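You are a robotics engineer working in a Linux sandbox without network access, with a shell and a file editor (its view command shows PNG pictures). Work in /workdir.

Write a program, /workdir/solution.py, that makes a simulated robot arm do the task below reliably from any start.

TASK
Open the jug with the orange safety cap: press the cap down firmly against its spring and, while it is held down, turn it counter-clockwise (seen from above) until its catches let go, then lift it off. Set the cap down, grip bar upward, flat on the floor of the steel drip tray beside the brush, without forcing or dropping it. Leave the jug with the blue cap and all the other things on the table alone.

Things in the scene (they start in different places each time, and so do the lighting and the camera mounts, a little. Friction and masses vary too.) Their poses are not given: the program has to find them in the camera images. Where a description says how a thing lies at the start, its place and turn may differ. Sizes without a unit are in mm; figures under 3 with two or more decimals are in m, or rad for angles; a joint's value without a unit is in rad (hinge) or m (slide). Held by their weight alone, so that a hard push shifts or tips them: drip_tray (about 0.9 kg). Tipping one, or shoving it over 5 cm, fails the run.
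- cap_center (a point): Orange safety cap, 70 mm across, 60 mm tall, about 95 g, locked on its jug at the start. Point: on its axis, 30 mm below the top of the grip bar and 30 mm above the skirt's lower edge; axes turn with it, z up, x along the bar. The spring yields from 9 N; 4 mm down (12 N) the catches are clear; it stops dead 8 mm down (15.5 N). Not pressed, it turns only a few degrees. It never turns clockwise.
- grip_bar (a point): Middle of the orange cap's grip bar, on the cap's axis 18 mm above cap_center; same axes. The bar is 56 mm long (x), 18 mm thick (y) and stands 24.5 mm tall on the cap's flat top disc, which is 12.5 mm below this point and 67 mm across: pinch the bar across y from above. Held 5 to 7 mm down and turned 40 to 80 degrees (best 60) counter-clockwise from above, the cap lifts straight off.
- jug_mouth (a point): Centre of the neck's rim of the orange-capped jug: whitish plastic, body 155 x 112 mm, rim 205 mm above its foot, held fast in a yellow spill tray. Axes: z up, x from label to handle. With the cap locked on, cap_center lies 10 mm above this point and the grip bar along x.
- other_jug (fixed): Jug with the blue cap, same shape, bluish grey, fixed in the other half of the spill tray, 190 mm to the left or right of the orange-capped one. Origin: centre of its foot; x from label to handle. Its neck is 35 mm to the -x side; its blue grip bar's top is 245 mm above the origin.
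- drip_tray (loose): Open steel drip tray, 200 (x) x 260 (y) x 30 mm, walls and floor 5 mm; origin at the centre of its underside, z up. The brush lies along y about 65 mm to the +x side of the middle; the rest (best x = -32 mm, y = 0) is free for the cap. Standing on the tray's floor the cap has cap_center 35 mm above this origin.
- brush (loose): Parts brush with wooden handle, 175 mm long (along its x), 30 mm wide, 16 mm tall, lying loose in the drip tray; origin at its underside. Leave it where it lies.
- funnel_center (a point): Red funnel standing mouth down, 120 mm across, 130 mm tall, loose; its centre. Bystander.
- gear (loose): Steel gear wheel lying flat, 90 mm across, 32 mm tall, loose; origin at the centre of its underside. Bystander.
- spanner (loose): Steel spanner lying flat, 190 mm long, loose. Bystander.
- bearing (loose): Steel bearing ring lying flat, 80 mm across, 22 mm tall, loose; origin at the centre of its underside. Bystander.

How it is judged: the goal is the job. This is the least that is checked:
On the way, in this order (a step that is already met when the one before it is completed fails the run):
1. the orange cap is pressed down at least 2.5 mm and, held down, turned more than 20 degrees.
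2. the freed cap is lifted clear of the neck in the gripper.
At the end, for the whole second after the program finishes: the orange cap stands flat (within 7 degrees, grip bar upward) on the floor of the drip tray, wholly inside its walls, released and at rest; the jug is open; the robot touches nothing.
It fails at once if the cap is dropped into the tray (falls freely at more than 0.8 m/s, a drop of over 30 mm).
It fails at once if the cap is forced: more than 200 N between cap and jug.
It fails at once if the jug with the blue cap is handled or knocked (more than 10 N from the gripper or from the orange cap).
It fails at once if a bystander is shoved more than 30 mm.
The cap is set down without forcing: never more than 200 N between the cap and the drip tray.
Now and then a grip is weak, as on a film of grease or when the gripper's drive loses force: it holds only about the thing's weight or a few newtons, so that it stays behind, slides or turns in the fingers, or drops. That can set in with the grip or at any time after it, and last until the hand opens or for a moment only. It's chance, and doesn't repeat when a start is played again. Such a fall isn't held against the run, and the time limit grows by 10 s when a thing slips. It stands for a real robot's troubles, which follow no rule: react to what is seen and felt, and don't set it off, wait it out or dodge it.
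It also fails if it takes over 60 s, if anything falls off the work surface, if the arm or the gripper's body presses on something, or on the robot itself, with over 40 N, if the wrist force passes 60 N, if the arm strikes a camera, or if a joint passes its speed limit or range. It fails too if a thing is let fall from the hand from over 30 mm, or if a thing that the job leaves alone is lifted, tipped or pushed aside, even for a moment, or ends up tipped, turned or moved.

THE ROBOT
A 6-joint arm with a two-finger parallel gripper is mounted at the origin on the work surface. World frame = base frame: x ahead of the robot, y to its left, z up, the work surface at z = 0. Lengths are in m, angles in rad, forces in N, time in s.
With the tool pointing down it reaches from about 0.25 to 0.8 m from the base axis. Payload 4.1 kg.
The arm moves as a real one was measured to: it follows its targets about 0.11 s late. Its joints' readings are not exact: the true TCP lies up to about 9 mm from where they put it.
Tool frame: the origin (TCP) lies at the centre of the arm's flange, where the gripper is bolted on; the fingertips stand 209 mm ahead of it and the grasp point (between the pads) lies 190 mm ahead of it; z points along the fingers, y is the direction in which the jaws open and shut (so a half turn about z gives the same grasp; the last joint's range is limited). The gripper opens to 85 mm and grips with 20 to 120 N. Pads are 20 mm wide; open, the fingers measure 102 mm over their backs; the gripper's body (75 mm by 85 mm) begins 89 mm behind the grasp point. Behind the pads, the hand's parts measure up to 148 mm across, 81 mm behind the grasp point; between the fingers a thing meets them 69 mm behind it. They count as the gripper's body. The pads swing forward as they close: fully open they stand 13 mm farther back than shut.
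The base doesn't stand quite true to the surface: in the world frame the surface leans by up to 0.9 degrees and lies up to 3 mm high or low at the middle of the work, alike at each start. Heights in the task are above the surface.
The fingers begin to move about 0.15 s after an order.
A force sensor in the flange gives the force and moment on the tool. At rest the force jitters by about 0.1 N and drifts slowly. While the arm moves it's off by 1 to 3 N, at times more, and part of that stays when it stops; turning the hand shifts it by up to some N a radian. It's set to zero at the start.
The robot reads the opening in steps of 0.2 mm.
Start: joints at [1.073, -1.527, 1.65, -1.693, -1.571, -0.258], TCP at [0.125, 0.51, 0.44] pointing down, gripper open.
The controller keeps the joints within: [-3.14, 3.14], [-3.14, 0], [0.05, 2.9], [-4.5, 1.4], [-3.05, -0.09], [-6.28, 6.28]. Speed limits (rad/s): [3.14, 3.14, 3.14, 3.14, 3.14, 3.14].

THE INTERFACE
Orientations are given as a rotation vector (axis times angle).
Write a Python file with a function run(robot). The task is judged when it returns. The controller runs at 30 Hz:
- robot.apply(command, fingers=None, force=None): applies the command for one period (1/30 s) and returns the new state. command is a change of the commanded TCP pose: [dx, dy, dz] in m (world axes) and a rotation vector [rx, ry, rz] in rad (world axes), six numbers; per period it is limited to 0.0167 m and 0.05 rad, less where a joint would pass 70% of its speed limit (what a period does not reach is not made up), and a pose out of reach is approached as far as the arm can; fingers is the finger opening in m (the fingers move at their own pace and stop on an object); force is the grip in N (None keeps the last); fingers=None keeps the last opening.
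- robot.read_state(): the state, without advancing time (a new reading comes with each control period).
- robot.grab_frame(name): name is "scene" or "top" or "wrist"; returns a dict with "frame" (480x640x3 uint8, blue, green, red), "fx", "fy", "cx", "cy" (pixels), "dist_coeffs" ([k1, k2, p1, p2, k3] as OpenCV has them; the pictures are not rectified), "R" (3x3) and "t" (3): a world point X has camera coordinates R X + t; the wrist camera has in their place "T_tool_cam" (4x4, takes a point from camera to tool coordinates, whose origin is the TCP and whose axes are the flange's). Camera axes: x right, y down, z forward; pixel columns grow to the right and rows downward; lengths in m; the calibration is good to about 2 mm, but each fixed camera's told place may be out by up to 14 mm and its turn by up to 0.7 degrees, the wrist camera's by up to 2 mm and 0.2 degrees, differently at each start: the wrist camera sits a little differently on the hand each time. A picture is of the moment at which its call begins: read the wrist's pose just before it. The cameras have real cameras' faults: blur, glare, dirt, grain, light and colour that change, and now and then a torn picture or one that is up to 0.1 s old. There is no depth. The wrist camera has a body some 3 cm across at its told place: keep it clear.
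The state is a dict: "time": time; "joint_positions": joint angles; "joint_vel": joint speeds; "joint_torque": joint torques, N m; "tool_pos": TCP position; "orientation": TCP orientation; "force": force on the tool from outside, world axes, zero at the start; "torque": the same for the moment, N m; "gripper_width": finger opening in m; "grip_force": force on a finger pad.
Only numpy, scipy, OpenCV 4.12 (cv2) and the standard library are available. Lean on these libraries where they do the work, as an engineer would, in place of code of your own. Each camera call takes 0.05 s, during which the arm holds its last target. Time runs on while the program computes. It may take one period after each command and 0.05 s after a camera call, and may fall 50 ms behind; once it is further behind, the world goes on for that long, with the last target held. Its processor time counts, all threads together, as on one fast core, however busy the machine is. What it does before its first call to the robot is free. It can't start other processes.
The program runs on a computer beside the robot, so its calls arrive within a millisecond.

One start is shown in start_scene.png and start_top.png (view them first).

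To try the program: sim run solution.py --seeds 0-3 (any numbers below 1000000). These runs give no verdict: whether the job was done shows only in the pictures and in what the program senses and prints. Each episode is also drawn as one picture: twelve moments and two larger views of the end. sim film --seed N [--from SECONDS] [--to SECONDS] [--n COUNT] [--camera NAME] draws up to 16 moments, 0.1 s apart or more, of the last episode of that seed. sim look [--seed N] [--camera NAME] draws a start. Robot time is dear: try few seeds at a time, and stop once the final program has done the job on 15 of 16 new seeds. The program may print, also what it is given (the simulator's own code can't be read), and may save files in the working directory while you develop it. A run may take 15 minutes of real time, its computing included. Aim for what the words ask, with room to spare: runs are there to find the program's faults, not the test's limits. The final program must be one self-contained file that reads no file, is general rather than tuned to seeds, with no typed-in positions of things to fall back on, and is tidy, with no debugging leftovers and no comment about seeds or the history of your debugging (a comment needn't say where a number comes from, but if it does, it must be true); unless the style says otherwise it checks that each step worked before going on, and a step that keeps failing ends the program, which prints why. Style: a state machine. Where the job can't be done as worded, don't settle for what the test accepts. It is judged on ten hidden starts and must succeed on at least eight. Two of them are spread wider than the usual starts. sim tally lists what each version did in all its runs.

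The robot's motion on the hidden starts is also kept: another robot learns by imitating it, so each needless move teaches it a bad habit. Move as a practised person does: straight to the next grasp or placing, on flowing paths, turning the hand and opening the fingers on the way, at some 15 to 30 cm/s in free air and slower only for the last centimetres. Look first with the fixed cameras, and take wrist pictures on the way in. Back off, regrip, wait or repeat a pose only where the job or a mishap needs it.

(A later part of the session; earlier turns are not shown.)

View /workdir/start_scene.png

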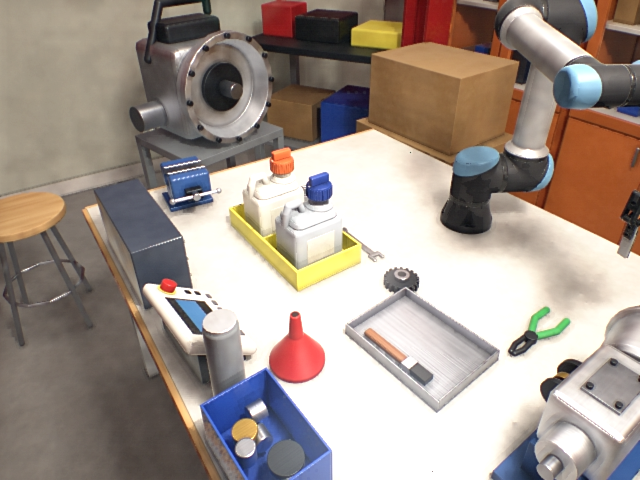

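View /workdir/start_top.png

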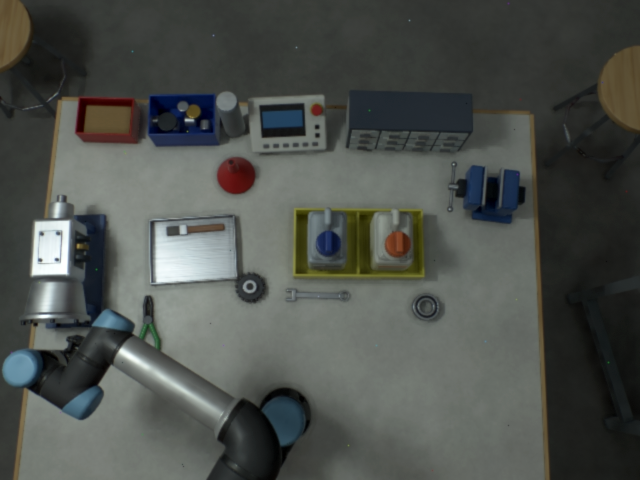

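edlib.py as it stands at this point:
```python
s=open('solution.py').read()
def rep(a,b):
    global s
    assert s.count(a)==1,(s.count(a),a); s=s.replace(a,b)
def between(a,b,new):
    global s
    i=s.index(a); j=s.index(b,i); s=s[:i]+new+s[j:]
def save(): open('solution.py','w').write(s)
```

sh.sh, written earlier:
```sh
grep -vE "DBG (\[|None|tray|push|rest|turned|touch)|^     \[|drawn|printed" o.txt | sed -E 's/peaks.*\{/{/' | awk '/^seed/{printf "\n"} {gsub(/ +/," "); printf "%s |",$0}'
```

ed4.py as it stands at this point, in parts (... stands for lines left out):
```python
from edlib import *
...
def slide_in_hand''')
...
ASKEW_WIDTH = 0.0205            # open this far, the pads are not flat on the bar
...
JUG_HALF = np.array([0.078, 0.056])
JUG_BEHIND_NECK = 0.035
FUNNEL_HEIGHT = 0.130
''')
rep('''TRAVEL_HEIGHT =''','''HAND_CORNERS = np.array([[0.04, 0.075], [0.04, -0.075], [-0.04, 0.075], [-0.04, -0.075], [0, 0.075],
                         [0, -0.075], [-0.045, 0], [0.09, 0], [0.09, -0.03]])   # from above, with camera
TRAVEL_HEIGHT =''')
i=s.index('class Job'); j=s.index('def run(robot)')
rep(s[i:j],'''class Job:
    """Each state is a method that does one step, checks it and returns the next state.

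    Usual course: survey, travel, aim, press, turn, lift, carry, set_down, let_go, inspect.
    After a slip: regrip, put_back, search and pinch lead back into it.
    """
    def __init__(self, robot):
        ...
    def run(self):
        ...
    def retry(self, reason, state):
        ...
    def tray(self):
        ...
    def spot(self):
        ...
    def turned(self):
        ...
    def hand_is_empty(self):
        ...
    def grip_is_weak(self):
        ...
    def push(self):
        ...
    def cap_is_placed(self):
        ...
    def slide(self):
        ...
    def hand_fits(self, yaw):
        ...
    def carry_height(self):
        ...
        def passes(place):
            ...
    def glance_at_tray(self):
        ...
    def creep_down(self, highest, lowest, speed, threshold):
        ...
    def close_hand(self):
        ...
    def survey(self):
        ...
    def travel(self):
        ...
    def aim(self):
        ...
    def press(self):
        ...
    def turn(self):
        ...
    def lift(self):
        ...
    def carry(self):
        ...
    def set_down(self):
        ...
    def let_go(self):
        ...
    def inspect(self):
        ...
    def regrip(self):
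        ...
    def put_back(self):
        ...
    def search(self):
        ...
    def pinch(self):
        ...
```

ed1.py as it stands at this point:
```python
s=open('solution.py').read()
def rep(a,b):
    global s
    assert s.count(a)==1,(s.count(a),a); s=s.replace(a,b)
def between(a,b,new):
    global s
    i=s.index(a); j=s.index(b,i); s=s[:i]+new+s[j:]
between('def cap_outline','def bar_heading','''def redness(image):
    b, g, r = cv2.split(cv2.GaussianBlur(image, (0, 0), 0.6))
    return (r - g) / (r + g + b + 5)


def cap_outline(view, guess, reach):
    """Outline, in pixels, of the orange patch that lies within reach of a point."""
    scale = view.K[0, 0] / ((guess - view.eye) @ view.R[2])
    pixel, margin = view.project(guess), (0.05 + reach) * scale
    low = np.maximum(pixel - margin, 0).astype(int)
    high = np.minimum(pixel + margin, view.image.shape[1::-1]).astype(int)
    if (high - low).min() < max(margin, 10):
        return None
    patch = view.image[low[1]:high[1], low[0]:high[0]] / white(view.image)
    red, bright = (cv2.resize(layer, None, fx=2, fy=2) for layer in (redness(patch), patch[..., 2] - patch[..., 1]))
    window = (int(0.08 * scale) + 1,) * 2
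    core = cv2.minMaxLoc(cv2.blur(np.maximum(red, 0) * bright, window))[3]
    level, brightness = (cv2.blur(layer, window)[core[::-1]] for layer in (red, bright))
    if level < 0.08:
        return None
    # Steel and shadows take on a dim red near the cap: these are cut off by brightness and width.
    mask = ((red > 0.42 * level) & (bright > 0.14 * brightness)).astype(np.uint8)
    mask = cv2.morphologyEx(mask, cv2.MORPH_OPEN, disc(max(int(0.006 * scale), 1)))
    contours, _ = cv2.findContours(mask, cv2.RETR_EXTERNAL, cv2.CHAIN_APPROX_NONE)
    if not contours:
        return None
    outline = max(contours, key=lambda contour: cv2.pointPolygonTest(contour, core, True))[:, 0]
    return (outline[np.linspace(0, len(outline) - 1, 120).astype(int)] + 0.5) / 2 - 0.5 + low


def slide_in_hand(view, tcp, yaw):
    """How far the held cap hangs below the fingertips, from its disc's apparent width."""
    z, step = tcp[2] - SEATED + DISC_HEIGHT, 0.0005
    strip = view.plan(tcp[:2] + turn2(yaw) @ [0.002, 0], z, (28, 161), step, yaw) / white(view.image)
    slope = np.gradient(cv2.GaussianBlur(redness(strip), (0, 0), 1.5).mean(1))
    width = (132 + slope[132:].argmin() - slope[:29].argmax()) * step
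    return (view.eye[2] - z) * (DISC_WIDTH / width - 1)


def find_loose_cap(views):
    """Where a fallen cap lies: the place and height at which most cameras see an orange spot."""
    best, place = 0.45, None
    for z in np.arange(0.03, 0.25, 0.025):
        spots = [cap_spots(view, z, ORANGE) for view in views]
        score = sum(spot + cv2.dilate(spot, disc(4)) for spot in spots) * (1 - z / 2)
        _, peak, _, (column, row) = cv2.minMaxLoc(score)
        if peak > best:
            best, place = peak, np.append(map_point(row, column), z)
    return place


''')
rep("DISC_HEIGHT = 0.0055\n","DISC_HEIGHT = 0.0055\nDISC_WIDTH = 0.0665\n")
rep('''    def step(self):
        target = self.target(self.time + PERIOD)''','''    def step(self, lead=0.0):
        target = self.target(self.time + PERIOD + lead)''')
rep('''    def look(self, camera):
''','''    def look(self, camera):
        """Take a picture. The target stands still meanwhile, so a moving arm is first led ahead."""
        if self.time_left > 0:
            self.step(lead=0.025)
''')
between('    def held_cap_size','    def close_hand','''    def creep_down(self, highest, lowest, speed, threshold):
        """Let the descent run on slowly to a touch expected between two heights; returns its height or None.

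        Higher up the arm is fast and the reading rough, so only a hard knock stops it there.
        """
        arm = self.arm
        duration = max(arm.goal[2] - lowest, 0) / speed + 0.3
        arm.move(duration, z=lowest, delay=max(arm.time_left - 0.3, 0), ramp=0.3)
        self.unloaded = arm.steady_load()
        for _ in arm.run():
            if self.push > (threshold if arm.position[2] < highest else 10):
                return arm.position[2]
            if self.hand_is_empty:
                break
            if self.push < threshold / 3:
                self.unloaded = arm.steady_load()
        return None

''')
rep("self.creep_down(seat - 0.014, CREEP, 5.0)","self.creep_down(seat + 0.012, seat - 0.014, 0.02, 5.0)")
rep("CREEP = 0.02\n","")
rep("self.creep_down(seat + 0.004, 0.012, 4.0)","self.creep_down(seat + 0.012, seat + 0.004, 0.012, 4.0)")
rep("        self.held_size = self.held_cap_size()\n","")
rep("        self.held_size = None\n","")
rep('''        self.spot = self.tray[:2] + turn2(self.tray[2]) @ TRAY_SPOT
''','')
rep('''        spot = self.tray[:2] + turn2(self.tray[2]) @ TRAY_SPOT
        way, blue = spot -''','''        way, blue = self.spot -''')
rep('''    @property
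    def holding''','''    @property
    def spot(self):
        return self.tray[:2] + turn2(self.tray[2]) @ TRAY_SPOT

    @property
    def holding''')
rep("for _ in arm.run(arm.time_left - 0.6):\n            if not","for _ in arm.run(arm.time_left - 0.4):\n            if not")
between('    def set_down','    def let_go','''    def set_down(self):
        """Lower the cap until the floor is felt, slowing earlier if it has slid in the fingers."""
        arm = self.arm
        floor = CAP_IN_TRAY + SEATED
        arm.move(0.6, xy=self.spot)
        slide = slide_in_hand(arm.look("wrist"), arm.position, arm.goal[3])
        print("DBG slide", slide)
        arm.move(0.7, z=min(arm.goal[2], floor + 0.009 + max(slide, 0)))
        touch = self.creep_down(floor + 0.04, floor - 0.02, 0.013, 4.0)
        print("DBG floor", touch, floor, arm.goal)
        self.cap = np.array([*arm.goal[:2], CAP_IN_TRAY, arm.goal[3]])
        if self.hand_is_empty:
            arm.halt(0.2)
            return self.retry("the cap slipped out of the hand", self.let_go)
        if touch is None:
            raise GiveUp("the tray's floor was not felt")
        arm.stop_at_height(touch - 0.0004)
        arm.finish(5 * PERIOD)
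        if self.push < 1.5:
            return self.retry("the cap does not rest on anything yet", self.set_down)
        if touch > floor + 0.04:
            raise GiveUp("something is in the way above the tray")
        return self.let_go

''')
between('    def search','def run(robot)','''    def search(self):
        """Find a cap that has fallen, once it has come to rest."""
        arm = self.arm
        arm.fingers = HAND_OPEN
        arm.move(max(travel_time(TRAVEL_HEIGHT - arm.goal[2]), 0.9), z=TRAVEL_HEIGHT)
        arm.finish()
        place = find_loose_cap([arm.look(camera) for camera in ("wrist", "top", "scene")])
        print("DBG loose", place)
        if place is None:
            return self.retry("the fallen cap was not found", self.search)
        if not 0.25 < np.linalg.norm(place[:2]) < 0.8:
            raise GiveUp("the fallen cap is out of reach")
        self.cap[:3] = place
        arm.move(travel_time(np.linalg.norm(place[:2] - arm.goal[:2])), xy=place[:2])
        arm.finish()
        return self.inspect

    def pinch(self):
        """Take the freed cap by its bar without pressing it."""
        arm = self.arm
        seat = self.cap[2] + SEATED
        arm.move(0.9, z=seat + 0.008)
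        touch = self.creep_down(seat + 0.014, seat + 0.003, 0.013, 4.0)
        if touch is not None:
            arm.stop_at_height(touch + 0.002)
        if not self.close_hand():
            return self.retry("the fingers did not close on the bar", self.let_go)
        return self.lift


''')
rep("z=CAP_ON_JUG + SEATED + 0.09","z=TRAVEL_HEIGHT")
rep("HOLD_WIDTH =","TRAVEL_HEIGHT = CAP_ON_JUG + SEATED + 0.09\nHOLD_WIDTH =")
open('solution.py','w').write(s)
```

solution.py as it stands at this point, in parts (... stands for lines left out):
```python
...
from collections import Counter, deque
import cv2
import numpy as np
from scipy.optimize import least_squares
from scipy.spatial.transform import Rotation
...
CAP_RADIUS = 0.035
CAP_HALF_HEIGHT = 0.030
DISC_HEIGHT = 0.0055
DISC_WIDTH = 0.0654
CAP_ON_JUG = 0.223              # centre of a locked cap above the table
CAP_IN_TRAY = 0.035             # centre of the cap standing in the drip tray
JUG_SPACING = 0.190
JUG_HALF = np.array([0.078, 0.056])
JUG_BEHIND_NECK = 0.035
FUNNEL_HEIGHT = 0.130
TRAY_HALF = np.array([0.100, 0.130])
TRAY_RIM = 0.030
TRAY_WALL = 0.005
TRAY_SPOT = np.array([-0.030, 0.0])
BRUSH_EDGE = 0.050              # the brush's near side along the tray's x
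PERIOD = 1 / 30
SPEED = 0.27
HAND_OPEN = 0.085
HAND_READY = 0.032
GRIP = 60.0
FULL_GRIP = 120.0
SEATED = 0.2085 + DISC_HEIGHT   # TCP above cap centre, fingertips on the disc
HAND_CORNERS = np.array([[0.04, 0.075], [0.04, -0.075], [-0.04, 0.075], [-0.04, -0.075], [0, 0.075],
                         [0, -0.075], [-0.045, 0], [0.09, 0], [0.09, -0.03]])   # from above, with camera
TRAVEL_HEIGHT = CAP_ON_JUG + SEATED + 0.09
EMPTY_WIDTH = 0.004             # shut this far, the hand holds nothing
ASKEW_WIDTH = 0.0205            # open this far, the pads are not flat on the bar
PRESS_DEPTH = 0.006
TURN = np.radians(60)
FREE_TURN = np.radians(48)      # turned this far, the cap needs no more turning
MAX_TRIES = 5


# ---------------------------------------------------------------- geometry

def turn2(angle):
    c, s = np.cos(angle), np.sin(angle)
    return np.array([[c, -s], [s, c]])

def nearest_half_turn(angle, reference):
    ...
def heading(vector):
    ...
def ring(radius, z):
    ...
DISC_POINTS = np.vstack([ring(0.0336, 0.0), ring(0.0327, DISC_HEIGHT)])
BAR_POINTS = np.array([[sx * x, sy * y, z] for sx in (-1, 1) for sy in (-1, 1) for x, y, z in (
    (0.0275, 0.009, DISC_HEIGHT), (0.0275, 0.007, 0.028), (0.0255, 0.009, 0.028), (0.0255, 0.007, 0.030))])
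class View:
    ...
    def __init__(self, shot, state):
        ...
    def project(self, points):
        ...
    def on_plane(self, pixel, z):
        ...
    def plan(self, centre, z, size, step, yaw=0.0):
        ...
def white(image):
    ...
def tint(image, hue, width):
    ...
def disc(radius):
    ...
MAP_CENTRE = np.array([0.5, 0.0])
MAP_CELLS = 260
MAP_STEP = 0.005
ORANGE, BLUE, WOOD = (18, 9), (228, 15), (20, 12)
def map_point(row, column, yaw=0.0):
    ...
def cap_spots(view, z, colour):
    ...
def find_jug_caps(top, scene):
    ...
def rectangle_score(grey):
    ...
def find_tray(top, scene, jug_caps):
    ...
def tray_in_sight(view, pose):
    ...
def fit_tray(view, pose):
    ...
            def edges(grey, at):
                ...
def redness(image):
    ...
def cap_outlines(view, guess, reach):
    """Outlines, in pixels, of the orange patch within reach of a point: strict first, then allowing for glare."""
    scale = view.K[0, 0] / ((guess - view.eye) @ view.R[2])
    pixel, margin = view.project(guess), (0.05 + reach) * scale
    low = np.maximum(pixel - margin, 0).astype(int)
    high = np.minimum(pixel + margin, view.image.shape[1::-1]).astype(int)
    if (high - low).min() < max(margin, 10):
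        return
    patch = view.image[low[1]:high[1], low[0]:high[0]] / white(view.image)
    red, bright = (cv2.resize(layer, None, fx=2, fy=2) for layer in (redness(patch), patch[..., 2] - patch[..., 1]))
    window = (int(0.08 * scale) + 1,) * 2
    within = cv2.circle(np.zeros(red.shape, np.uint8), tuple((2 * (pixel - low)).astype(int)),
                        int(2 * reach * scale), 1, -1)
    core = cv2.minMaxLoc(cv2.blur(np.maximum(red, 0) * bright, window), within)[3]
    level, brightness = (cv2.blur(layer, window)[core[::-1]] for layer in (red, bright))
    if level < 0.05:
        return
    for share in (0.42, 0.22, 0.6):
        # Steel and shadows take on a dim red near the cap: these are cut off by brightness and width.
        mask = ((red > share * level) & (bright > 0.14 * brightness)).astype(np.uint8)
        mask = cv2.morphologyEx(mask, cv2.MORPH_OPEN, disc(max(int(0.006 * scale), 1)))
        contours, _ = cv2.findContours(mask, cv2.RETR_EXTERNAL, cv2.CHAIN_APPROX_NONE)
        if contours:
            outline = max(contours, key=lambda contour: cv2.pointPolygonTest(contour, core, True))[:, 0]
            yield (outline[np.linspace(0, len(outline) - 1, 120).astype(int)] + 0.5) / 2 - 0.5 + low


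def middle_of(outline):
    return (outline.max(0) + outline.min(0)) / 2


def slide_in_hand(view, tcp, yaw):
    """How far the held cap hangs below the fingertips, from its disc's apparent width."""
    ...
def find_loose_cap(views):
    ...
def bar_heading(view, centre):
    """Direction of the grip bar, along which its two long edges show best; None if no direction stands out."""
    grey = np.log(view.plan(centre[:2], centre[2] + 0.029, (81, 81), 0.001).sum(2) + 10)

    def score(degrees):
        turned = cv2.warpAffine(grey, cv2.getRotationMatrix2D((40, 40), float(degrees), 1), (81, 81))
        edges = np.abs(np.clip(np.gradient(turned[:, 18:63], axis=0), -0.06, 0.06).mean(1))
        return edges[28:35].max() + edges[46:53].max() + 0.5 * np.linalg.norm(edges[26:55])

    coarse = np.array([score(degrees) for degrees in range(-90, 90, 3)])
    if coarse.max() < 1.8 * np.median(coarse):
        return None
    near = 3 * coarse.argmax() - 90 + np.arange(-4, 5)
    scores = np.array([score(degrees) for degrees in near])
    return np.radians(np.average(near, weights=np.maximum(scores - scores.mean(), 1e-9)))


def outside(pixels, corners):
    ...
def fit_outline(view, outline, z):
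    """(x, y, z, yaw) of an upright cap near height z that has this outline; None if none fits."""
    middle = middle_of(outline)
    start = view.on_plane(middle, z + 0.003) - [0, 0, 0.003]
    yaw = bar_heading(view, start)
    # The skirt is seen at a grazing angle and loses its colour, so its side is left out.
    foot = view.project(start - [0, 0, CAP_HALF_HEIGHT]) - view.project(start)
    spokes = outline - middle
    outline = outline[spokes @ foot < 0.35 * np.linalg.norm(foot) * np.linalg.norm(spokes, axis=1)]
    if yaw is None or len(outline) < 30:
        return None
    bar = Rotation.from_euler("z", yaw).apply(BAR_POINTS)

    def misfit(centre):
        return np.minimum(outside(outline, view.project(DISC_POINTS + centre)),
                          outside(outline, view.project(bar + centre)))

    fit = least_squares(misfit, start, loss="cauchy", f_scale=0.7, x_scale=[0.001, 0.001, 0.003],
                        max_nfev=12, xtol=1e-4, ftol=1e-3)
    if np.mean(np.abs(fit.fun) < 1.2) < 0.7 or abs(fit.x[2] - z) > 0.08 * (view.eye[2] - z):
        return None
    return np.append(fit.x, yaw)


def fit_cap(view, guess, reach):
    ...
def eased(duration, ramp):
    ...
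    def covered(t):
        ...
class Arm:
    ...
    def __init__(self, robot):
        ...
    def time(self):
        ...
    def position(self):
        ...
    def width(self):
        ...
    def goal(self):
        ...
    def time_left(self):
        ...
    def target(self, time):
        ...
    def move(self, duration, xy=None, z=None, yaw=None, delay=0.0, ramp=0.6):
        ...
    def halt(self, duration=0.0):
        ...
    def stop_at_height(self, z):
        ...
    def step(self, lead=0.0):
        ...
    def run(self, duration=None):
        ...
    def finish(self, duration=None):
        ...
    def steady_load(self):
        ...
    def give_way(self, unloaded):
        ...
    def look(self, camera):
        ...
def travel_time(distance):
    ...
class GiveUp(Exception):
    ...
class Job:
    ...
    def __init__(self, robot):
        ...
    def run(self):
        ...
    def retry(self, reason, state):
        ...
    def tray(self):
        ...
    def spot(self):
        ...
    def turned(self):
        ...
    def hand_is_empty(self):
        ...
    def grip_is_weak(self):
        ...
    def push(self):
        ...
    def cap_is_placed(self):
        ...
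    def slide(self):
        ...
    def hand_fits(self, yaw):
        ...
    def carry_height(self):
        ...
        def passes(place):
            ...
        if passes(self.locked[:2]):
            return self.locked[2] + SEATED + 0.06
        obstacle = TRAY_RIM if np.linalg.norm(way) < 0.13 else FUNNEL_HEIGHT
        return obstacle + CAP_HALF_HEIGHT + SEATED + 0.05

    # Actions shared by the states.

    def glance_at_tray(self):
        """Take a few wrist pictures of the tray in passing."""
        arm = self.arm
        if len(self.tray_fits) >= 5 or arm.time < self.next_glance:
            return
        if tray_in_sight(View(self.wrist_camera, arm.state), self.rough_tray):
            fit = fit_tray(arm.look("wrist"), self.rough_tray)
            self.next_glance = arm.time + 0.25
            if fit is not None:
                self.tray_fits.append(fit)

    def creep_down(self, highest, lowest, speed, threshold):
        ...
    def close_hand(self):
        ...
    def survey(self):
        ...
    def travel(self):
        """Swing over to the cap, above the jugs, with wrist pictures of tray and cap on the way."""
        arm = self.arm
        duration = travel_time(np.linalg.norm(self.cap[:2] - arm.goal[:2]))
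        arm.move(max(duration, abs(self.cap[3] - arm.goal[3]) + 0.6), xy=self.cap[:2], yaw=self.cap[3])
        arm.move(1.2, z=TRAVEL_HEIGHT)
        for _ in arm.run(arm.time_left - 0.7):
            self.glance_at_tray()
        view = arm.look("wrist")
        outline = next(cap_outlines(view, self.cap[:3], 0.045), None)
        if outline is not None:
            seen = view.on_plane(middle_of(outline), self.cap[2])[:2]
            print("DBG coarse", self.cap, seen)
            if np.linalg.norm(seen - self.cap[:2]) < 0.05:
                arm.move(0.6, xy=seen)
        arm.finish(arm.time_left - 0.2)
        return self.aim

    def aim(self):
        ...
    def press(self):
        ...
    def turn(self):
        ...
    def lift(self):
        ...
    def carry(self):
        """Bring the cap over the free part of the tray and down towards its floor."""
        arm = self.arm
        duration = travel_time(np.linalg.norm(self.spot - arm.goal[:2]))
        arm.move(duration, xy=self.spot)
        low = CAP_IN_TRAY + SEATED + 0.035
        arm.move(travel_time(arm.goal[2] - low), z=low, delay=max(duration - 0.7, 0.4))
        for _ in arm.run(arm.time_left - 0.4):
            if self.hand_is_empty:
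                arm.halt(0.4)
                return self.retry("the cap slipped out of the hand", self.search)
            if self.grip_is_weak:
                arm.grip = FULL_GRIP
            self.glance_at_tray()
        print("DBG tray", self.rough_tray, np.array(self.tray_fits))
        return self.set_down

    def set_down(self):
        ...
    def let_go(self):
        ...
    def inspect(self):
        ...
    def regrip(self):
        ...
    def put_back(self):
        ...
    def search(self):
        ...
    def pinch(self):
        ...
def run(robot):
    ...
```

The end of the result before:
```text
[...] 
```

```bash
cd /workdir; sed -i "s/^i=s.index('class Job'); j=s.index('def run(robot)')/import edlib; s=edlib.s; i=s.index('class Job:'); j=s.index('def run(robot)')/" ed4.py; python3 ed4.py 2>&1 | tail -3 | cut -c1-300; cat > m6.py <<'E'
import pickle,sys,cv2,numpy as np
from solution import *
rows=[]
for f in ['216640180','216602117','216645806','216577646']:
    d=pickle.load(open(f'data/r_{f}.pkl','rb')); P=d['pics']; k=[i for i,p in enumerate(P) if p[0]=='top' and p[2]['time']>5][0]
    r=[P[k+1][1]['frame'],P[k-1][1]['frame']]
    w=[p for p in P[k:k+18] if p[0]=='wrist' and p[2]['tool_pos'][2]<.36][0]
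    r.append(cv2.resize(w[1]['frame'][140:320,215:455],(640,480),interpolation=cv2.INTER_CUBIC))
    rows.append(np.hstack([np.clip(c*(240/np.percentile(c,99)),0,255).astype(np.uint8) for c in r]))
cv2.imwrite('m.png',np.vstack(rows))
E
python3 m6.py
```

View /workdir/m.png

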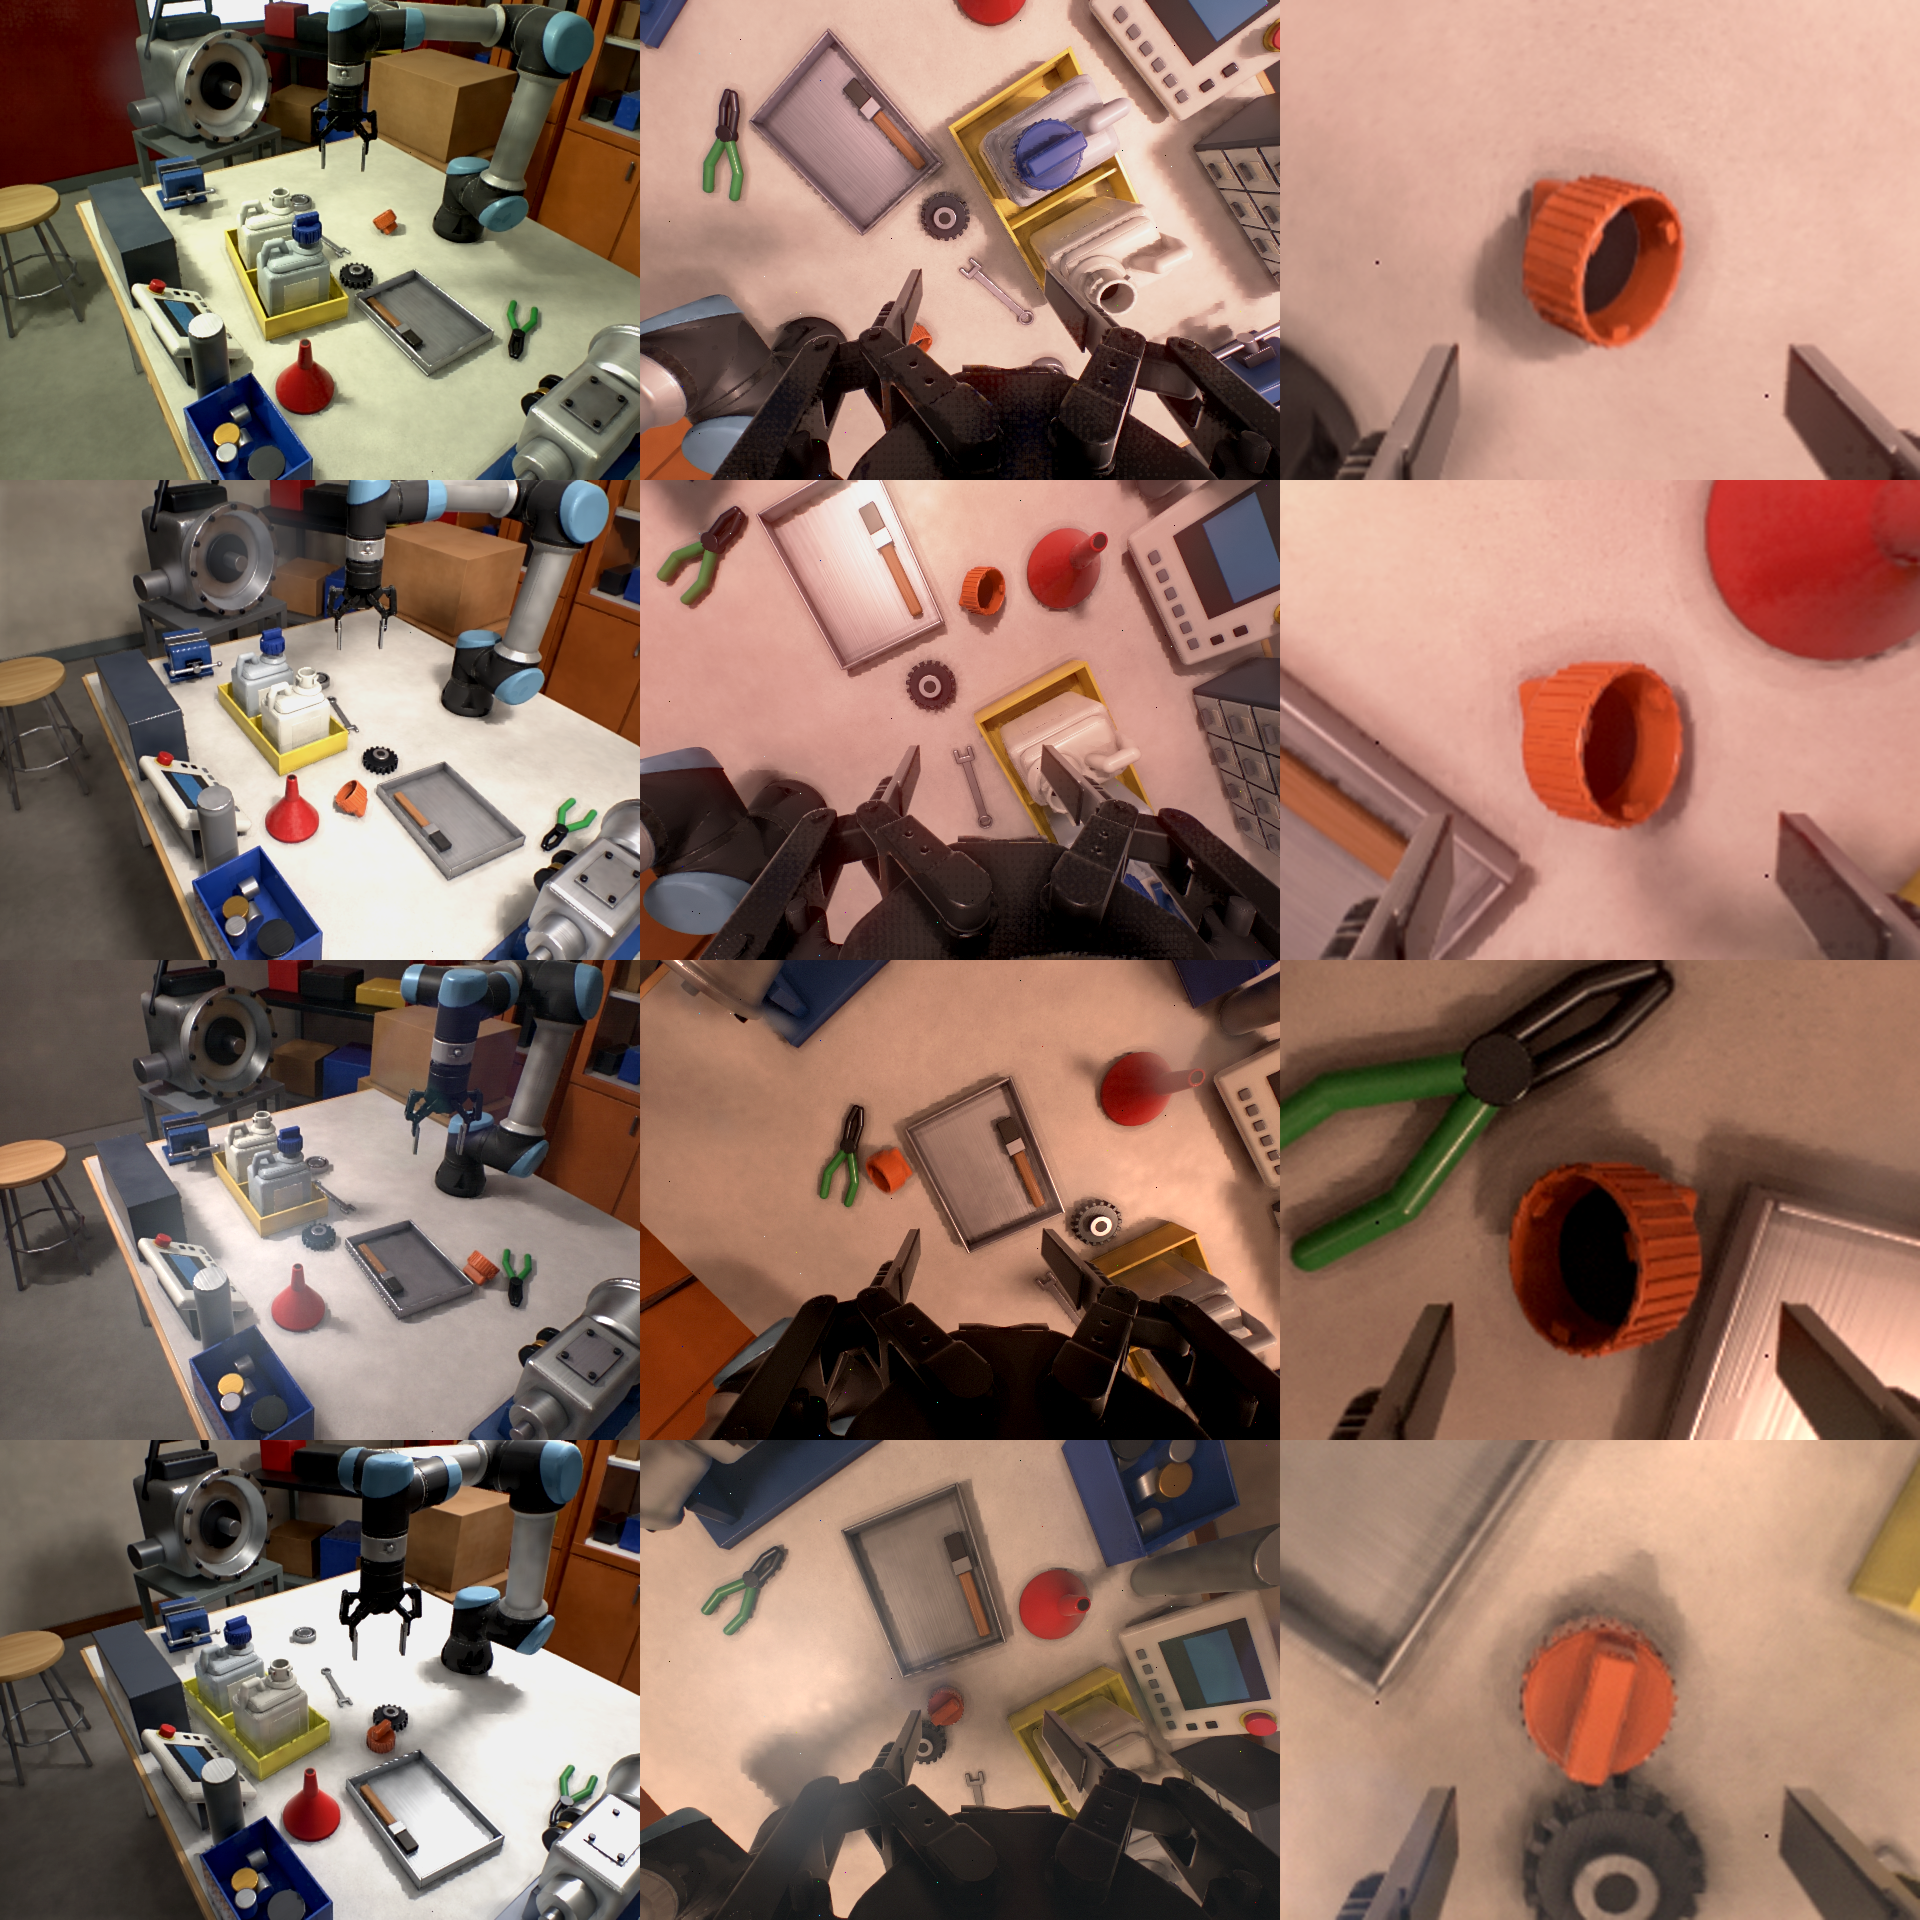

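```bash
cd /workdir; cat > ed5.py <<'E'
from edlib import *
rep('''    """Outlines, in pixels, of the orange patch within reach of a point: strict first, then allowing for glare."""''',
'''    """Outlines, in pixels, of the orange patch within reach of a point, for several strengths of colour.

    There are none for a cap that has tipped over and shows its dark inside.
    """''')
between("        if contours:\n","def middle_of",'''        if not contours:
            continue
        outline = max(contours, key=lambda contour: cv2.pointPolygonTest(contour, core, True))
        inside = cv2.fillConvexPoly(np.zeros_like(mask), cv2.convexHull(outline), 1) > 0
        DBG.append(np.mean(lit[inside] < 0.3 * np.percentile(lit[inside], 70)))
        yield (outline[np.linspace(0, len(outline) - 1, 120).astype(int), 0] + 0.5) / 2 - 0.5 + low


''')
rep('''    red, bright = (cv2.resize(layer, None, fx=2, fy=2) for layer in (redness(patch), patch[..., 2] - patch[..., 1]))
''','''    red, bright, lit = (cv2.resize(layer, None, fx=2, fy=2)
                        for layer in (redness(patch), patch[..., 2] - patch[..., 1], patch[..., 2]))
''')
rep("MAX_TRIES = 5\n","MAX_TRIES = 5\nDBG=[]\n")
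save()
E
python3 ed5.py; cat > t9.py <<'E'
import pickle,glob,time,sys
from solution import *
for f in sorted(glob.glob('data/r_*')):
    d=pickle.load(open(f,'rb')); out=[]; held=False
    for p in d['pics'][:45]:
        if p[0]!='wrist': continue
        v=View(p[1],p[2]); st=p[2]; held|=st['gripper_width']<.02
        if st['gripper_width']>.08 and st['time']>2.7:
            DBG.clear();x=fit_cap(v,np.r_[st['tool_pos'][:2],.035 if held else .223],.04)
            out.append('%s%d'%('-' if x is None else '+',100*DBG[0] if DBG else -1))
    print(f[7:-4],' '.join(out))
E
python3 t9.py
```

```text
215822300 +0 +0 +0 +0 +0 +0 +0
215822437 -9 -0 +0 +0 +0 +0 +3 +3 +4 +4 +4
215825213 --1 -0 +0 +0 +0 +0 +2 +1
215825595 --1 +0 +0 +0 +0 +0 +0 +0
215974803 +0 +0 +0 +0 +0 +0
215975209 -3 -0 +0 +0 +0 +1 +1
215975649 -14 +0 +0 +0 +0 +2 +2
215976109 +0 +0 +0 +0 +0 +0
216003542 --1 -0 +0 +0 +0 +0 +0 +0
216003915 --1 +0 +0 +0 +0 +0 +0
216009994 +0 +0 +0 +0 +0 +0 +0 +0 +0 +0
216014130 +0 +0 +7 +6 +0 +0 +5 +5 +0 +5 +0 +0
216116088 +0 +0 +0 +0 +0 +0
216116703 --1 +0 +0 +0 +0 +0 +0
216116762 --1 +0 +0 +0 +0 +0 +0
216122317 -0 +0 +0 +0 +0 +0
216156199 -2 -1 +0 +0 +0 +0 +2 +1
216156555 --1 +0 +0 +0 +0 +0 +0 +0
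216164329 +0 +0 +0 +0 +0 +0
216194219 +0 +0 +0 +0 +0 +1 +0
216198632 +1 +0 +0 +1 +0 +0 +0
216202171 -0 +0 +0 +0 +9 +10
216229422 -0 +1 +1 +1 +3 +3
216333532 +0 +0 +0 +0 +0 +0 +0 +0 +0 +0 +0 +0 +0 +0 +0 +0 +0 +0 +0 +0
216577646 +0 +0 +0 +0 --1 +0 +0 +0 +0 +0 +0 +0 +0
216602117 -0 +0 +0 +0 -0 +0 +0 +0 +0 +0 -3 -5 -5 -3 -5 -4 -4 -5 -4 +0 +0 +0 +0 +0 -0 -2 -4 -1 -3 +0
216640180 +0 +0 +0 +0 --1 +0 +0 +0 -0 -3 -15 +13 +12 +11 +13 +16 -13 -13 -13 -13 +0 +0 +0 +0 +3 +16 -17 -17 -17 -17 -17 -17
216645806 --1 +0 +0 +0 +0 --1 +17 +20 +19 +21 -24 -28 -29 +25 -24 -25 -26 -28 -28 -29 -29 -28 -29 -28 -29 -29 -26 +25 +24 +23 +24 -27 -29
```

```bash
cd /workdir; cat > t10.py <<'E'
import pickle,glob,time,sys
from solution import *
for f in sorted(glob.glob('data/r_*')):
    d=pickle.load(open(f,'rb')); out=[]; held=False
    for p in d['pics'][:45]:
        if p[0]!='wrist': continue
        v=View(p[1],p[2]); st=p[2]; held|=st['gripper_width']<.02
        if st['gripper_width']>.08 and st['time']>2.7:
            x=fit_cap(v,np.r_[st['tool_pos'][:2],.035 if held else .223],.04)
            if x is None: continue
            g=np.log(v.plan(x[:2],x[2]+.029,(45,41),.001,x[3])[...,2]+5)
            e=np.abs(np.clip(np.gradient(g,axis=0),-.06,.06).mean(1))
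            inner=np.abs(np.gradient(g,axis=0))[16:25].mean()
            out.append('%s%d/%d'%('*' if held else '',min(e[8:14].max(),e[27:33].max())*1e3,inner*1e3))
    print(f[7:-4],' '.join(out))
E
python3 t10.py
```

```text
215822300 46/5 52/7 52/7 54/8 55/8 *19/7 *19/6
215822437 56/10 59/12 54/12 59/10 *48/12 *50/10 *50/12 *48/11 *52/12
215825213 58/7 57/6 58/6 53/5 *57/19 *56/18
215825595 58/9 59/7 59/5 59/5 58/9 *59/2 *59/2
215974803 46/6 47/7 52/5 52/8 *47/7 *46/7
215975209 51/8 59/13 58/10 *50/4 *52/4
215975649 46/13 59/9 59/6 59/14 *50/12 *49/13
215976109 24/10 32/6 42/7 51/6 *54/6 *56/6
216003542 52/11 59/7 59/7 59/12 *40/7 *34/7
216003915 56/3 55/5 53/5 57/7 *38/11 *46/13
216009994 41/6 53/5 55/5 51/5 44/7 47/7 46/7 55/8 *59/3 *58/3
216014130 59/4 57/3 53/4 56/5 59/4 59/3 59/4 57/4 59/4 58/4 *49/6 *53/6
216116088 59/11 59/11 59/12 59/19 *56/8 *57/8
216116703 29/5 47/5 42/5 49/6 *58/4 *58/5
216116762 39/6 59/7 58/10 51/11 *59/5 *59/4
216122317 58/7 58/5 56/5 *56/13 *55/13
216156199 47/9 59/10 59/9 53/5 *52/12 *50/12
216156555 43/12 58/14 53/15 43/13 21/6 *49/4 *48/5
216164329 41/6 59/3 55/4 58/4 *56/9 *55/9
216194219 55/26 57/19 59/9 59/9 59/17 *54/7 *53/5
216198632 39/10 52/5 58/5 59/6 59/8 *59/4 *59/4
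216202171 58/5 59/6 59/6 *55/8 *52/7
216229422 59/8 59/9 59/8 *58/4 *59/3
216333532 47/4 45/8 42/7 37/7 *29/9 *31/9 *33/10 *33/9 *59/6 *59/9 *57/9 *58/10 *59/9 *46/7 *13/9 *31/9 *34/10 *33/10 *33/10 *33/10
216577646 59/4 59/2 49/2 59/4 *59/2 *59/2 *59/2 *58/2 *58/2 *56/4 *58/4 *56/4
216602117 38/5 36/8 26/15 *45/37 *47/20 *51/19 *47/18 *42/21 *42/16 *41/18 *43/18 *44/17 *48/19 *43/17
216640180 29/1 34/0 40/0 42/0 *37/77 *36/74 *30/71 *37/33 *38/35 *37/32 *42/35 *41/34 *42/37 *39/31 *38/35 *42/32 *32/32 *40/36
216645806 43/6 55/5 59/5 50/5 *27/247 *47/139 *47/144 *41/151 *45/124 *36/160 *26/127 *44/133 *37/175
```

```bash
cd /workdir; cat > ed6.py <<'E'
from edlib import *
rep('''for several strengths of colour.

    There are none for a cap that has tipped over and shows its dark inside.
    """''','''for several strengths of colour."""''')
rep('''    red, bright, lit = (cv2.resize(layer, None, fx=2, fy=2)
                        for layer in (redness(patch), patch[..., 2] - patch[..., 1], patch[..., 2]))
''','''    red, bright = (cv2.resize(layer, None, fx=2, fy=2) for layer in (redness(patch), patch[..., 2] - patch[..., 1]))
''')
between("        if not contours:\n","def middle_of",'''        if contours:
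            outline = max(contours, key=lambda contour: cv2.pointPolygonTest(contour, core, True))[:, 0]
            yield (outline[np.linspace(0, len(outline) - 1, 120).astype(int)] + 0.5) / 2 - 0.5 + low


''')
rep("DBG=[]\n","")
rep('''        return None
    return np.append(fit.x, yaw)
''','''        return None
    # A tipped cap has much the same outline, but shows ribs or its inside where the bar's plain top should be.
    bar_top = np.log(view.plan(fit.x[:2], fit.x[2] + 0.029, (45, 11), 0.001, yaw)[..., 2] + 5)
    if np.abs(np.gradient(bar_top, axis=0)[1:-1]).mean() > 0.028:
        return None
    return np.append(fit.x, yaw)
''')
rep('''            self.glance_at_tray()
        view = arm''','''            self.glance_at_tray(5)
        view = arm''')
rep('''            self.glance_at_tray()
        print''','''            self.glance_at_tray(3)
        print''')
rep('''glance_at_tray(self):
        """Take a few wrist pictures of the tray in passing."""''','''glance_at_tray(self, enough):
        """Take wrist pictures of the tray in passing, until there are enough."""''')
rep("len(self.tray_fits) >= 5","len(self.tray_fits) >= enough")
rep("MAX_TRIES = 5","MAX_TRIES = 4")
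save()
E
python3 ed6.py 2>&1 | tail -3 | cut -c1-300; rm -f dev.py; python3 -c "import solution" && cat solution.py dbg.py > dev.py && sim run dev.py --seeds 27-38 > o.txt; bash sh.sh; grep -E "coarse|touch|push" o.txt
```

```text

seed 27: ran (15.61 s, 0.11 s of it while the program computed) | {'wrist_N': 14.86, 'joint_speed': 0.32} | 0.0 s survey | 0.3 s travel | DBG coarse [ 0.5125 -0.1625 0.223 -0.0788] [ 0.5101 -0.1506] | 3.6 s aim | 4.4 s press | 5.9 s turn | 7.3 s lift | 8.3 s carry | 11.1 s set_down | DBG slide 0.0026298309098576433 | DBG floor 0.2482453291588492 0.249 [0.3429 0.3275 0.229 0.9501] | 12.9 s let_go | 14.1 s inspect | DBG final [0.3442 0.3263 0.0326 0.965 ] [-0.0288 -0.0013] | Done: the cap stands in the drip tray. | /workdir/data/r_216789330.pkl |
seed 28: ran (15.17 s, 0.1 s of it while the program computed) | {'wrist_N': 13.88, 'joint_speed': 0.32} | 0.0 s survey | 0.2 s travel | DBG coarse [ 0.5675 -0.0475 0.223 -0.187 ] [ 0.5782 -0.0608] | 3.3 s aim | 4.1 s press | 5.7 s turn | 7.1 s lift | 8.0 s carry | 10.8 s set_down | DBG slide 0.0011598354663486248 | DBG floor 0.24806516268343598 0.249 [0.3469 0.3432 0.229 0.8739] | 12.5 s let_go | 13.7 s inspect | DBG final [0.3462 0.3434 0.0347 0.8773] [-0.0306 0.0002] | Done: the cap stands in the drip tray. | /workdir/data/r_216788791.pkl |
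seed 29: ran (14.18 s, 0.13 s of it while the program computed) | {'wrist_N': 12.75, 'joint_speed': 0.32} | 0.0 s survey | 0.3 s travel | DBG coarse [ 0.5675 0.0325 0.223 -0.0831] [0.5829 0.0408] | 3.1 s aim | 3.9 s press | 5.5 s turn | 6.9 s lift | 7.9 s carry | 9.8 s set_down | DBG slide 0.001159930568796504 | DBG floor 0.2489438435247115 0.249 [0.3523 0.2156 0.229 0.943 ] | 11.5 s let_go | 12.7 s inspect | DBG final [0.3526 0.2158 0.0365 0.9347] [-0.0297 0.0003] | Done: the cap stands in the drip tray. | /workdir/data/r_216785212.pkl |
seed 30: ran (14.39 s, 0.12 s of it while the program computed) | {'wrist_N': 12.86, 'joint_speed': 0.32} | 0.0 s survey | 0.3 s travel | DBG coarse [0.5975 0.0325 0.223 0.054 ] [0.6172 0.0427] | 3.2 s aim | 4.0 s press | 5.4 s turn | 6.8 s lift | 7.7 s carry | 10.0 s set_down | DBG slide 0.0011598493474478761 | DBG floor 0.24898338271659987 0.249 [0.4267 0.3803 0.229 1.1009] | 11.7 s let_go | 12.9 s inspect | DBG final [0.4267 0.3806 0.032 1.0793] [-0.03 0.0004] | Done: the cap stands in the drip tray. | /workdir/data/r_216786181.pkl |
seed 31: ran (15.92 s, 0.08 s of it while the program computed) | {'wrist_N': 14.99, 'joint_speed': 0.32} | 0.0 s survey | 0.2 s travel | DBG coarse [ 0.5725 -0.1525 0.223 0. ] [ 0.5714 -0.1526] | 3.6 s aim | 4.6 s press | 6.3 s turn | 7.7 s lift | 8.7 s carry | 11.4 s set_down | DBG slide 0.002629939494167975 | DBG floor 0.24824511422213486 0.249 [0.3217 0.2707 0.229 1.0172] | 13.2 s let_go | 14.4 s inspect | DBG final [0.3224 0.2696 0.0339 1.0123] [-0.029 -0.0009] | Done: the cap stands in the drip tray. | /workdir/data/r_216821034.pkl |
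seed 32: ran (13.78 s, 0.15 s of it while the program computed) | {'wrist_N': 12.73, 'joint_speed': 0.32} | 0.0 s survey | 0.3 s travel | DBG coarse [ 0.5475 0.0875 0.223 -0.0809] [0.5504 0.0725] | 2.9 s aim | 3.8 s press | 5.1 s turn | 6.5 s lift | 7.4 s carry | 9.5 s set_down | DBG slide -0.0031175531153326418 | DBG floor 0.2490457225498624 0.249 [0.4225 0.3695 0.229 0.9542] | 11.1 s let_go | 12.3 s inspect | DBG final [0.4234 0.3713 0.0382 0.9588] [-0.0296 0.002 ] | Done: the cap stands in the drip tray. | /workdir/data/r_216817819.pkl |
seed 33: ran (15.72 s, 0.05 s of it while the program computed) | {'wrist_N': 13.62, 'joint_speed': 0.32} | 0.0 s survey | 0.2 s travel | DBG coarse [ 0.4425 -0.2775 0.223 -0.1308] [ 0.4542 -0.2694] | 3.8 s aim | 4.6 s press | 6.1 s turn | 7.5 s lift | 8.4 s carry | 11.6 s set_down | DBG slide -0.00028774480128590773 | DBG floor 0.2510058833141392 0.249 [0.5484 0.3168 0.229 0.9119] | 13.1 s let_go | 14.2 s inspect | DBG final [0.5492 0.3174 0.0375 0.9004] [-0.0293 0.0007] | Done: the cap stands in the drip tray. | /workdir/data/r_216823564.pkl |
seed 34: ran (28.5 s, 0.13 s of it while the program computed) | {'wrist_N': 13.55, 'joint_speed': 0.32} | 0.0 s survey | 0.3 s travel | DBG coarse [ 0.4275 -0.1375 0.223 0.0809] [ 0.4316 -0.1203] | 3.4 s aim | 4.2 s press | 5.7 s turn | 7.1 s lift | the cap slides in the fingers | 7.9 s put_back | 10.0 s let_go | 11.2 s inspect | 11.3 s aim | DBG final [ 0.432 -0.124 0.2238 1.1312] [ 0.0456 -0.4619] | 11.9 s pinch | 13.6 s lift | the cap slides in the fingers | 14.2 s put_back | 16.3 s let_go | 17.4 s inspect | 17.5 s aim | DBG final [ 0.4322 -0.1238 0.2249 1.123 ] [ 0.0458 -0.4617] | 18.2 s pinch | 19.8 s lift | the cap slides in the fingers | 20.5 s put_back | 22.5 s let_go | 23.7 s inspect | 23.8 s aim | DBG final [ 0.4323 -0.124 0.2241 1.1171] [ 0.0459 -0.4619] | 24.4 s pinch | 26.1 s lift | the cap slides in the fingers | Gave up: the cap slides in the fingers, 4 times. | /workdir/data/r_216851615.pkl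 |
seed 35: ran (15.91 s, 0.07 s of it while the program computed) | {'wrist_N': 14.46, 'joint_speed': 0.32} | 0.0 s survey | 0.2 s travel | DBG coarse [ 0.5325 -0.2625 0.223 0.054 ] [ 0.5346 -0.2613] | 3.9 s aim | 4.7 s press | 6.2 s turn | 7.6 s lift | 8.4 s carry | 11.8 s set_down | DBG slide 0.0011598361950621457 | DBG floor 0.2524511394881228 0.249 [0.4673 0.3897 0.229 1.0937] | 13.2 s let_go | 14.4 s inspect | DBG final [0.4673 0.3888 0.0322 1.0853] [-0.03 -0.0008] | Done: the cap stands in the drip tray. | /workdir/data/r_216851490.pkl |
seed 36: ran (14.61 s, 0.09 s of it while the program computed) | {'wrist_N': 13.13, 'joint_speed': 0.32} | 0.0 s survey | 0.2 s travel | DBG coarse [ 0.5275 -0.0075 0.223 -0.0263] [0.5378 0.0005] | 3.1 s aim | 3.9 s press | 5.4 s turn | 6.8 s lift | 7.8 s carry | 9.8 s set_down | DBG slide 0.007180503321105791 | DBG floor 0.24934864408937704 0.249 [0.4092 0.2784 0.229 0.9846] | 11.9 s let_go | 13.1 s inspect | DBG final [0.4098 0.278 0.0332 1.0034] [-0.0294 -0.0004] | Done: the cap stands in the drip tray. | /workdir/data/r_216854775.pkl |
seed 37: ran (19.29 s, 0.12 s of it while the program computed) | {'wrist_N': 13.91, 'joint_speed': 0.32} | 0.0 s survey | 0.3 s travel | DBG coarse [ 0.4975 -0.1675 0.223 0.1022] [ 0.4961 -0.1632] | 3.6 s aim | 4.4 s press | 5.8 s turn | DBG stop -0.05882773573106048 0.020768 8.044162737205625 | the cap did not turn with the hand | 6.5 s let_go | 7.7 s inspect | 8.0 s aim | 8.6 s press | 10.1 s turn | 11.3 s lift | 12.1 s carry | 14.9 s set_down | DBG slide 0.002630079238862183 | DBG floor 0.24957371927965982 0.249 [0.4456 0.3088 0.229 1.136 ] | 16.6 s let_go | 17.8 s inspect | DBG final [0.4462 0.3105 0.0394 1.0487] [-0.0298 0.0017] | Done: the cap stands in the drip tray. | /workdir/data/r_216869569.pkl |
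seed 38: ran (35.51 s, 0.41 s of it while the program computed) | {'wrist_N': 14.45, 'joint_speed': 0.32} | 0.0 s survey | 0.2 s travel | DBG coarse [ 0.4625 -0.1325 0.223 0.054 ] [ 0.455 -0.1376] | 3.3 s aim | 4.1 s press | 5.6 s turn | 7.0 s lift | the cap slides in the fingers | 7.9 s put_back | 10.0 s let_go | 11.2 s inspect | DBG final [ 0.4531 -0.151 0.2026 1.1277] [ 0.1335 -0.5083] | 11.6 s aim | the wrist camera did not make out the cap | 13.9 s search | DBG loose [ 0.4575 -0.1425 0.23 ] | 15.9 s inspect | 16.0 s aim | the wrist camera did not make out the cap | 18.3 s search | DBG loose [ 0.4575 -0.1425 0.23 ] | 20.3 s inspect | 20.4 s aim | the wrist camera did not make out the cap | 22.7 s search | DBG loose [ 0.4575 -0.1425 0.23 ] | 24.6 s inspect | 24.7 s aim | DBG final [ 0.4564 -0.1427 0.221 1.1145] [ 0.1353 -0.4996] | 25.7 s pinch | 27.4 s lift | the cap slides in the fingers | 28.1 s put_back | 30.1 s let_go | 31.2 s inspect | DBG final [ 0.4541 -0.1519 0.2005 1.1173] [ 0.1347 -0.5091] | 31.5 s aim | the wrist camera did not make out the cap | Gave up: the wrist camera did not make out the cap, 4 times. | /workdir/data/r_216939363.pkl |12 run |    DBG coarse [ 0.5125 -0.1625  0.223  -0.0788] [ 0.5101 -0.1506]
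    DBG touch 0.43818974618627876 0.438430617060236
    DBG push 14.42218771832693 [ 0.5094 -0.1514  0.434 ] 0.014395999999999999
    DBG coarse [ 0.5675 -0.0475  0.223  -0.187 ] [ 0.5782 -0.0608]
    DBG touch 0.43819896602765174 0.43970503343559675
    DBG push 13.022406138853706 [ 0.5786 -0.0615  0.434 ] 0.014395999999999999
    DBG coarse [ 0.5675  0.0325  0.223  -0.0831] [0.5829 0.0408]
    DBG touch 0.43738904328311146 0.43886332299318553
    DBG push 11.542539876053377 [0.5817 0.0403 0.4332] 0.014395999999999999
    DBG coarse [0.5975 0.0325 0.223  0.054 ] [0.6172 0.0427]
    DBG touch 0.4377420461238142 0.4351000407384489
    DBG push 11.745252909492988 [0.6161 0.0421 0.4336] 0.014395999999999999
    DBG coarse [ 0.5725 -0.1525  0.223   0.    ] [ 0.5714 -0.1526]
    DBG touch 0.43880894432719536 0.4423359839140468
    DBG push 14.133761617810322 [ 0.5617 -0.1541  0.4347] 0.014632
    DBG coarse [ 0.5475  0.0875  0.223  -0.0809] [0.5504 0.0725]
    DBG touch 0.4369256363306744 0.43379059971473266
    DBG push 12.83700845195236 [0.5506 0.0698 0.4327] 0.014395999999999999
    DBG coarse [ 0.4425 -0.2775  0.223  -0.1308] [ 0.4542 -0.2694]
    DBG touch 0.4384208834022937 0.43850213104978886
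    DBG push 12.691324567557796 [ 0.4546 -0.2715  0.4343] 0.014395999999999999
    DBG coarse [ 0.4275 -0.1375  0.223   0.0809] [ 0.4316 -0.1203]
    DBG touch 0.43647503923419423 0.4357935659250213
    DBG push 12.408641661344246 [ 0.4318 -0.1229  0.432 ] 0.014395999999999999
    DBG coarse [ 0.5325 -0.2625  0.223   0.054 ] [ 0.5346 -0.2613]
    DBG touch 0.4395564492130273 0.4384069365757547
    DBG push 13.538808499636412 [ 0.5347 -0.2634  0.4356] 0.014395999999999999
    DBG coarse [ 0.5275 -0.0075  0.223  -0.0263] [0.5378 0.0005]
    DBG touch 0.4372248048634545 0.4367881759088151
    DBG push 12.877176201909359 [ 0.5373 -0.0016  0.433 ] 0.014395999999999999
    DBG coarse [ 0.4975 -0.1675  0.223   0.1022] [ 0.4961 -0.1632]
    DBG touch 0.4381676060786799 0.43640822783529276
    DBG push 12.66700226351546 [ 0.4966 -0.1668  0.4339] 0.014395999999999999
    DBG touch 0.4349894442894259 0.4344886352016015
    DBG push 12.701921433460708 [ 0.4972 -0.1676  0.4336] 0.014395999999999999
    DBG coarse [ 0.4625 -0.1325  0.223   0.054 ] [ 0.455  -0.1376]
    DBG touch 0.43708538499612964 0.4358209753198644
    DBG push 13.732498101670759 [ 0.4556 -0.1406  0.4329] 0.014395999999999999
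```

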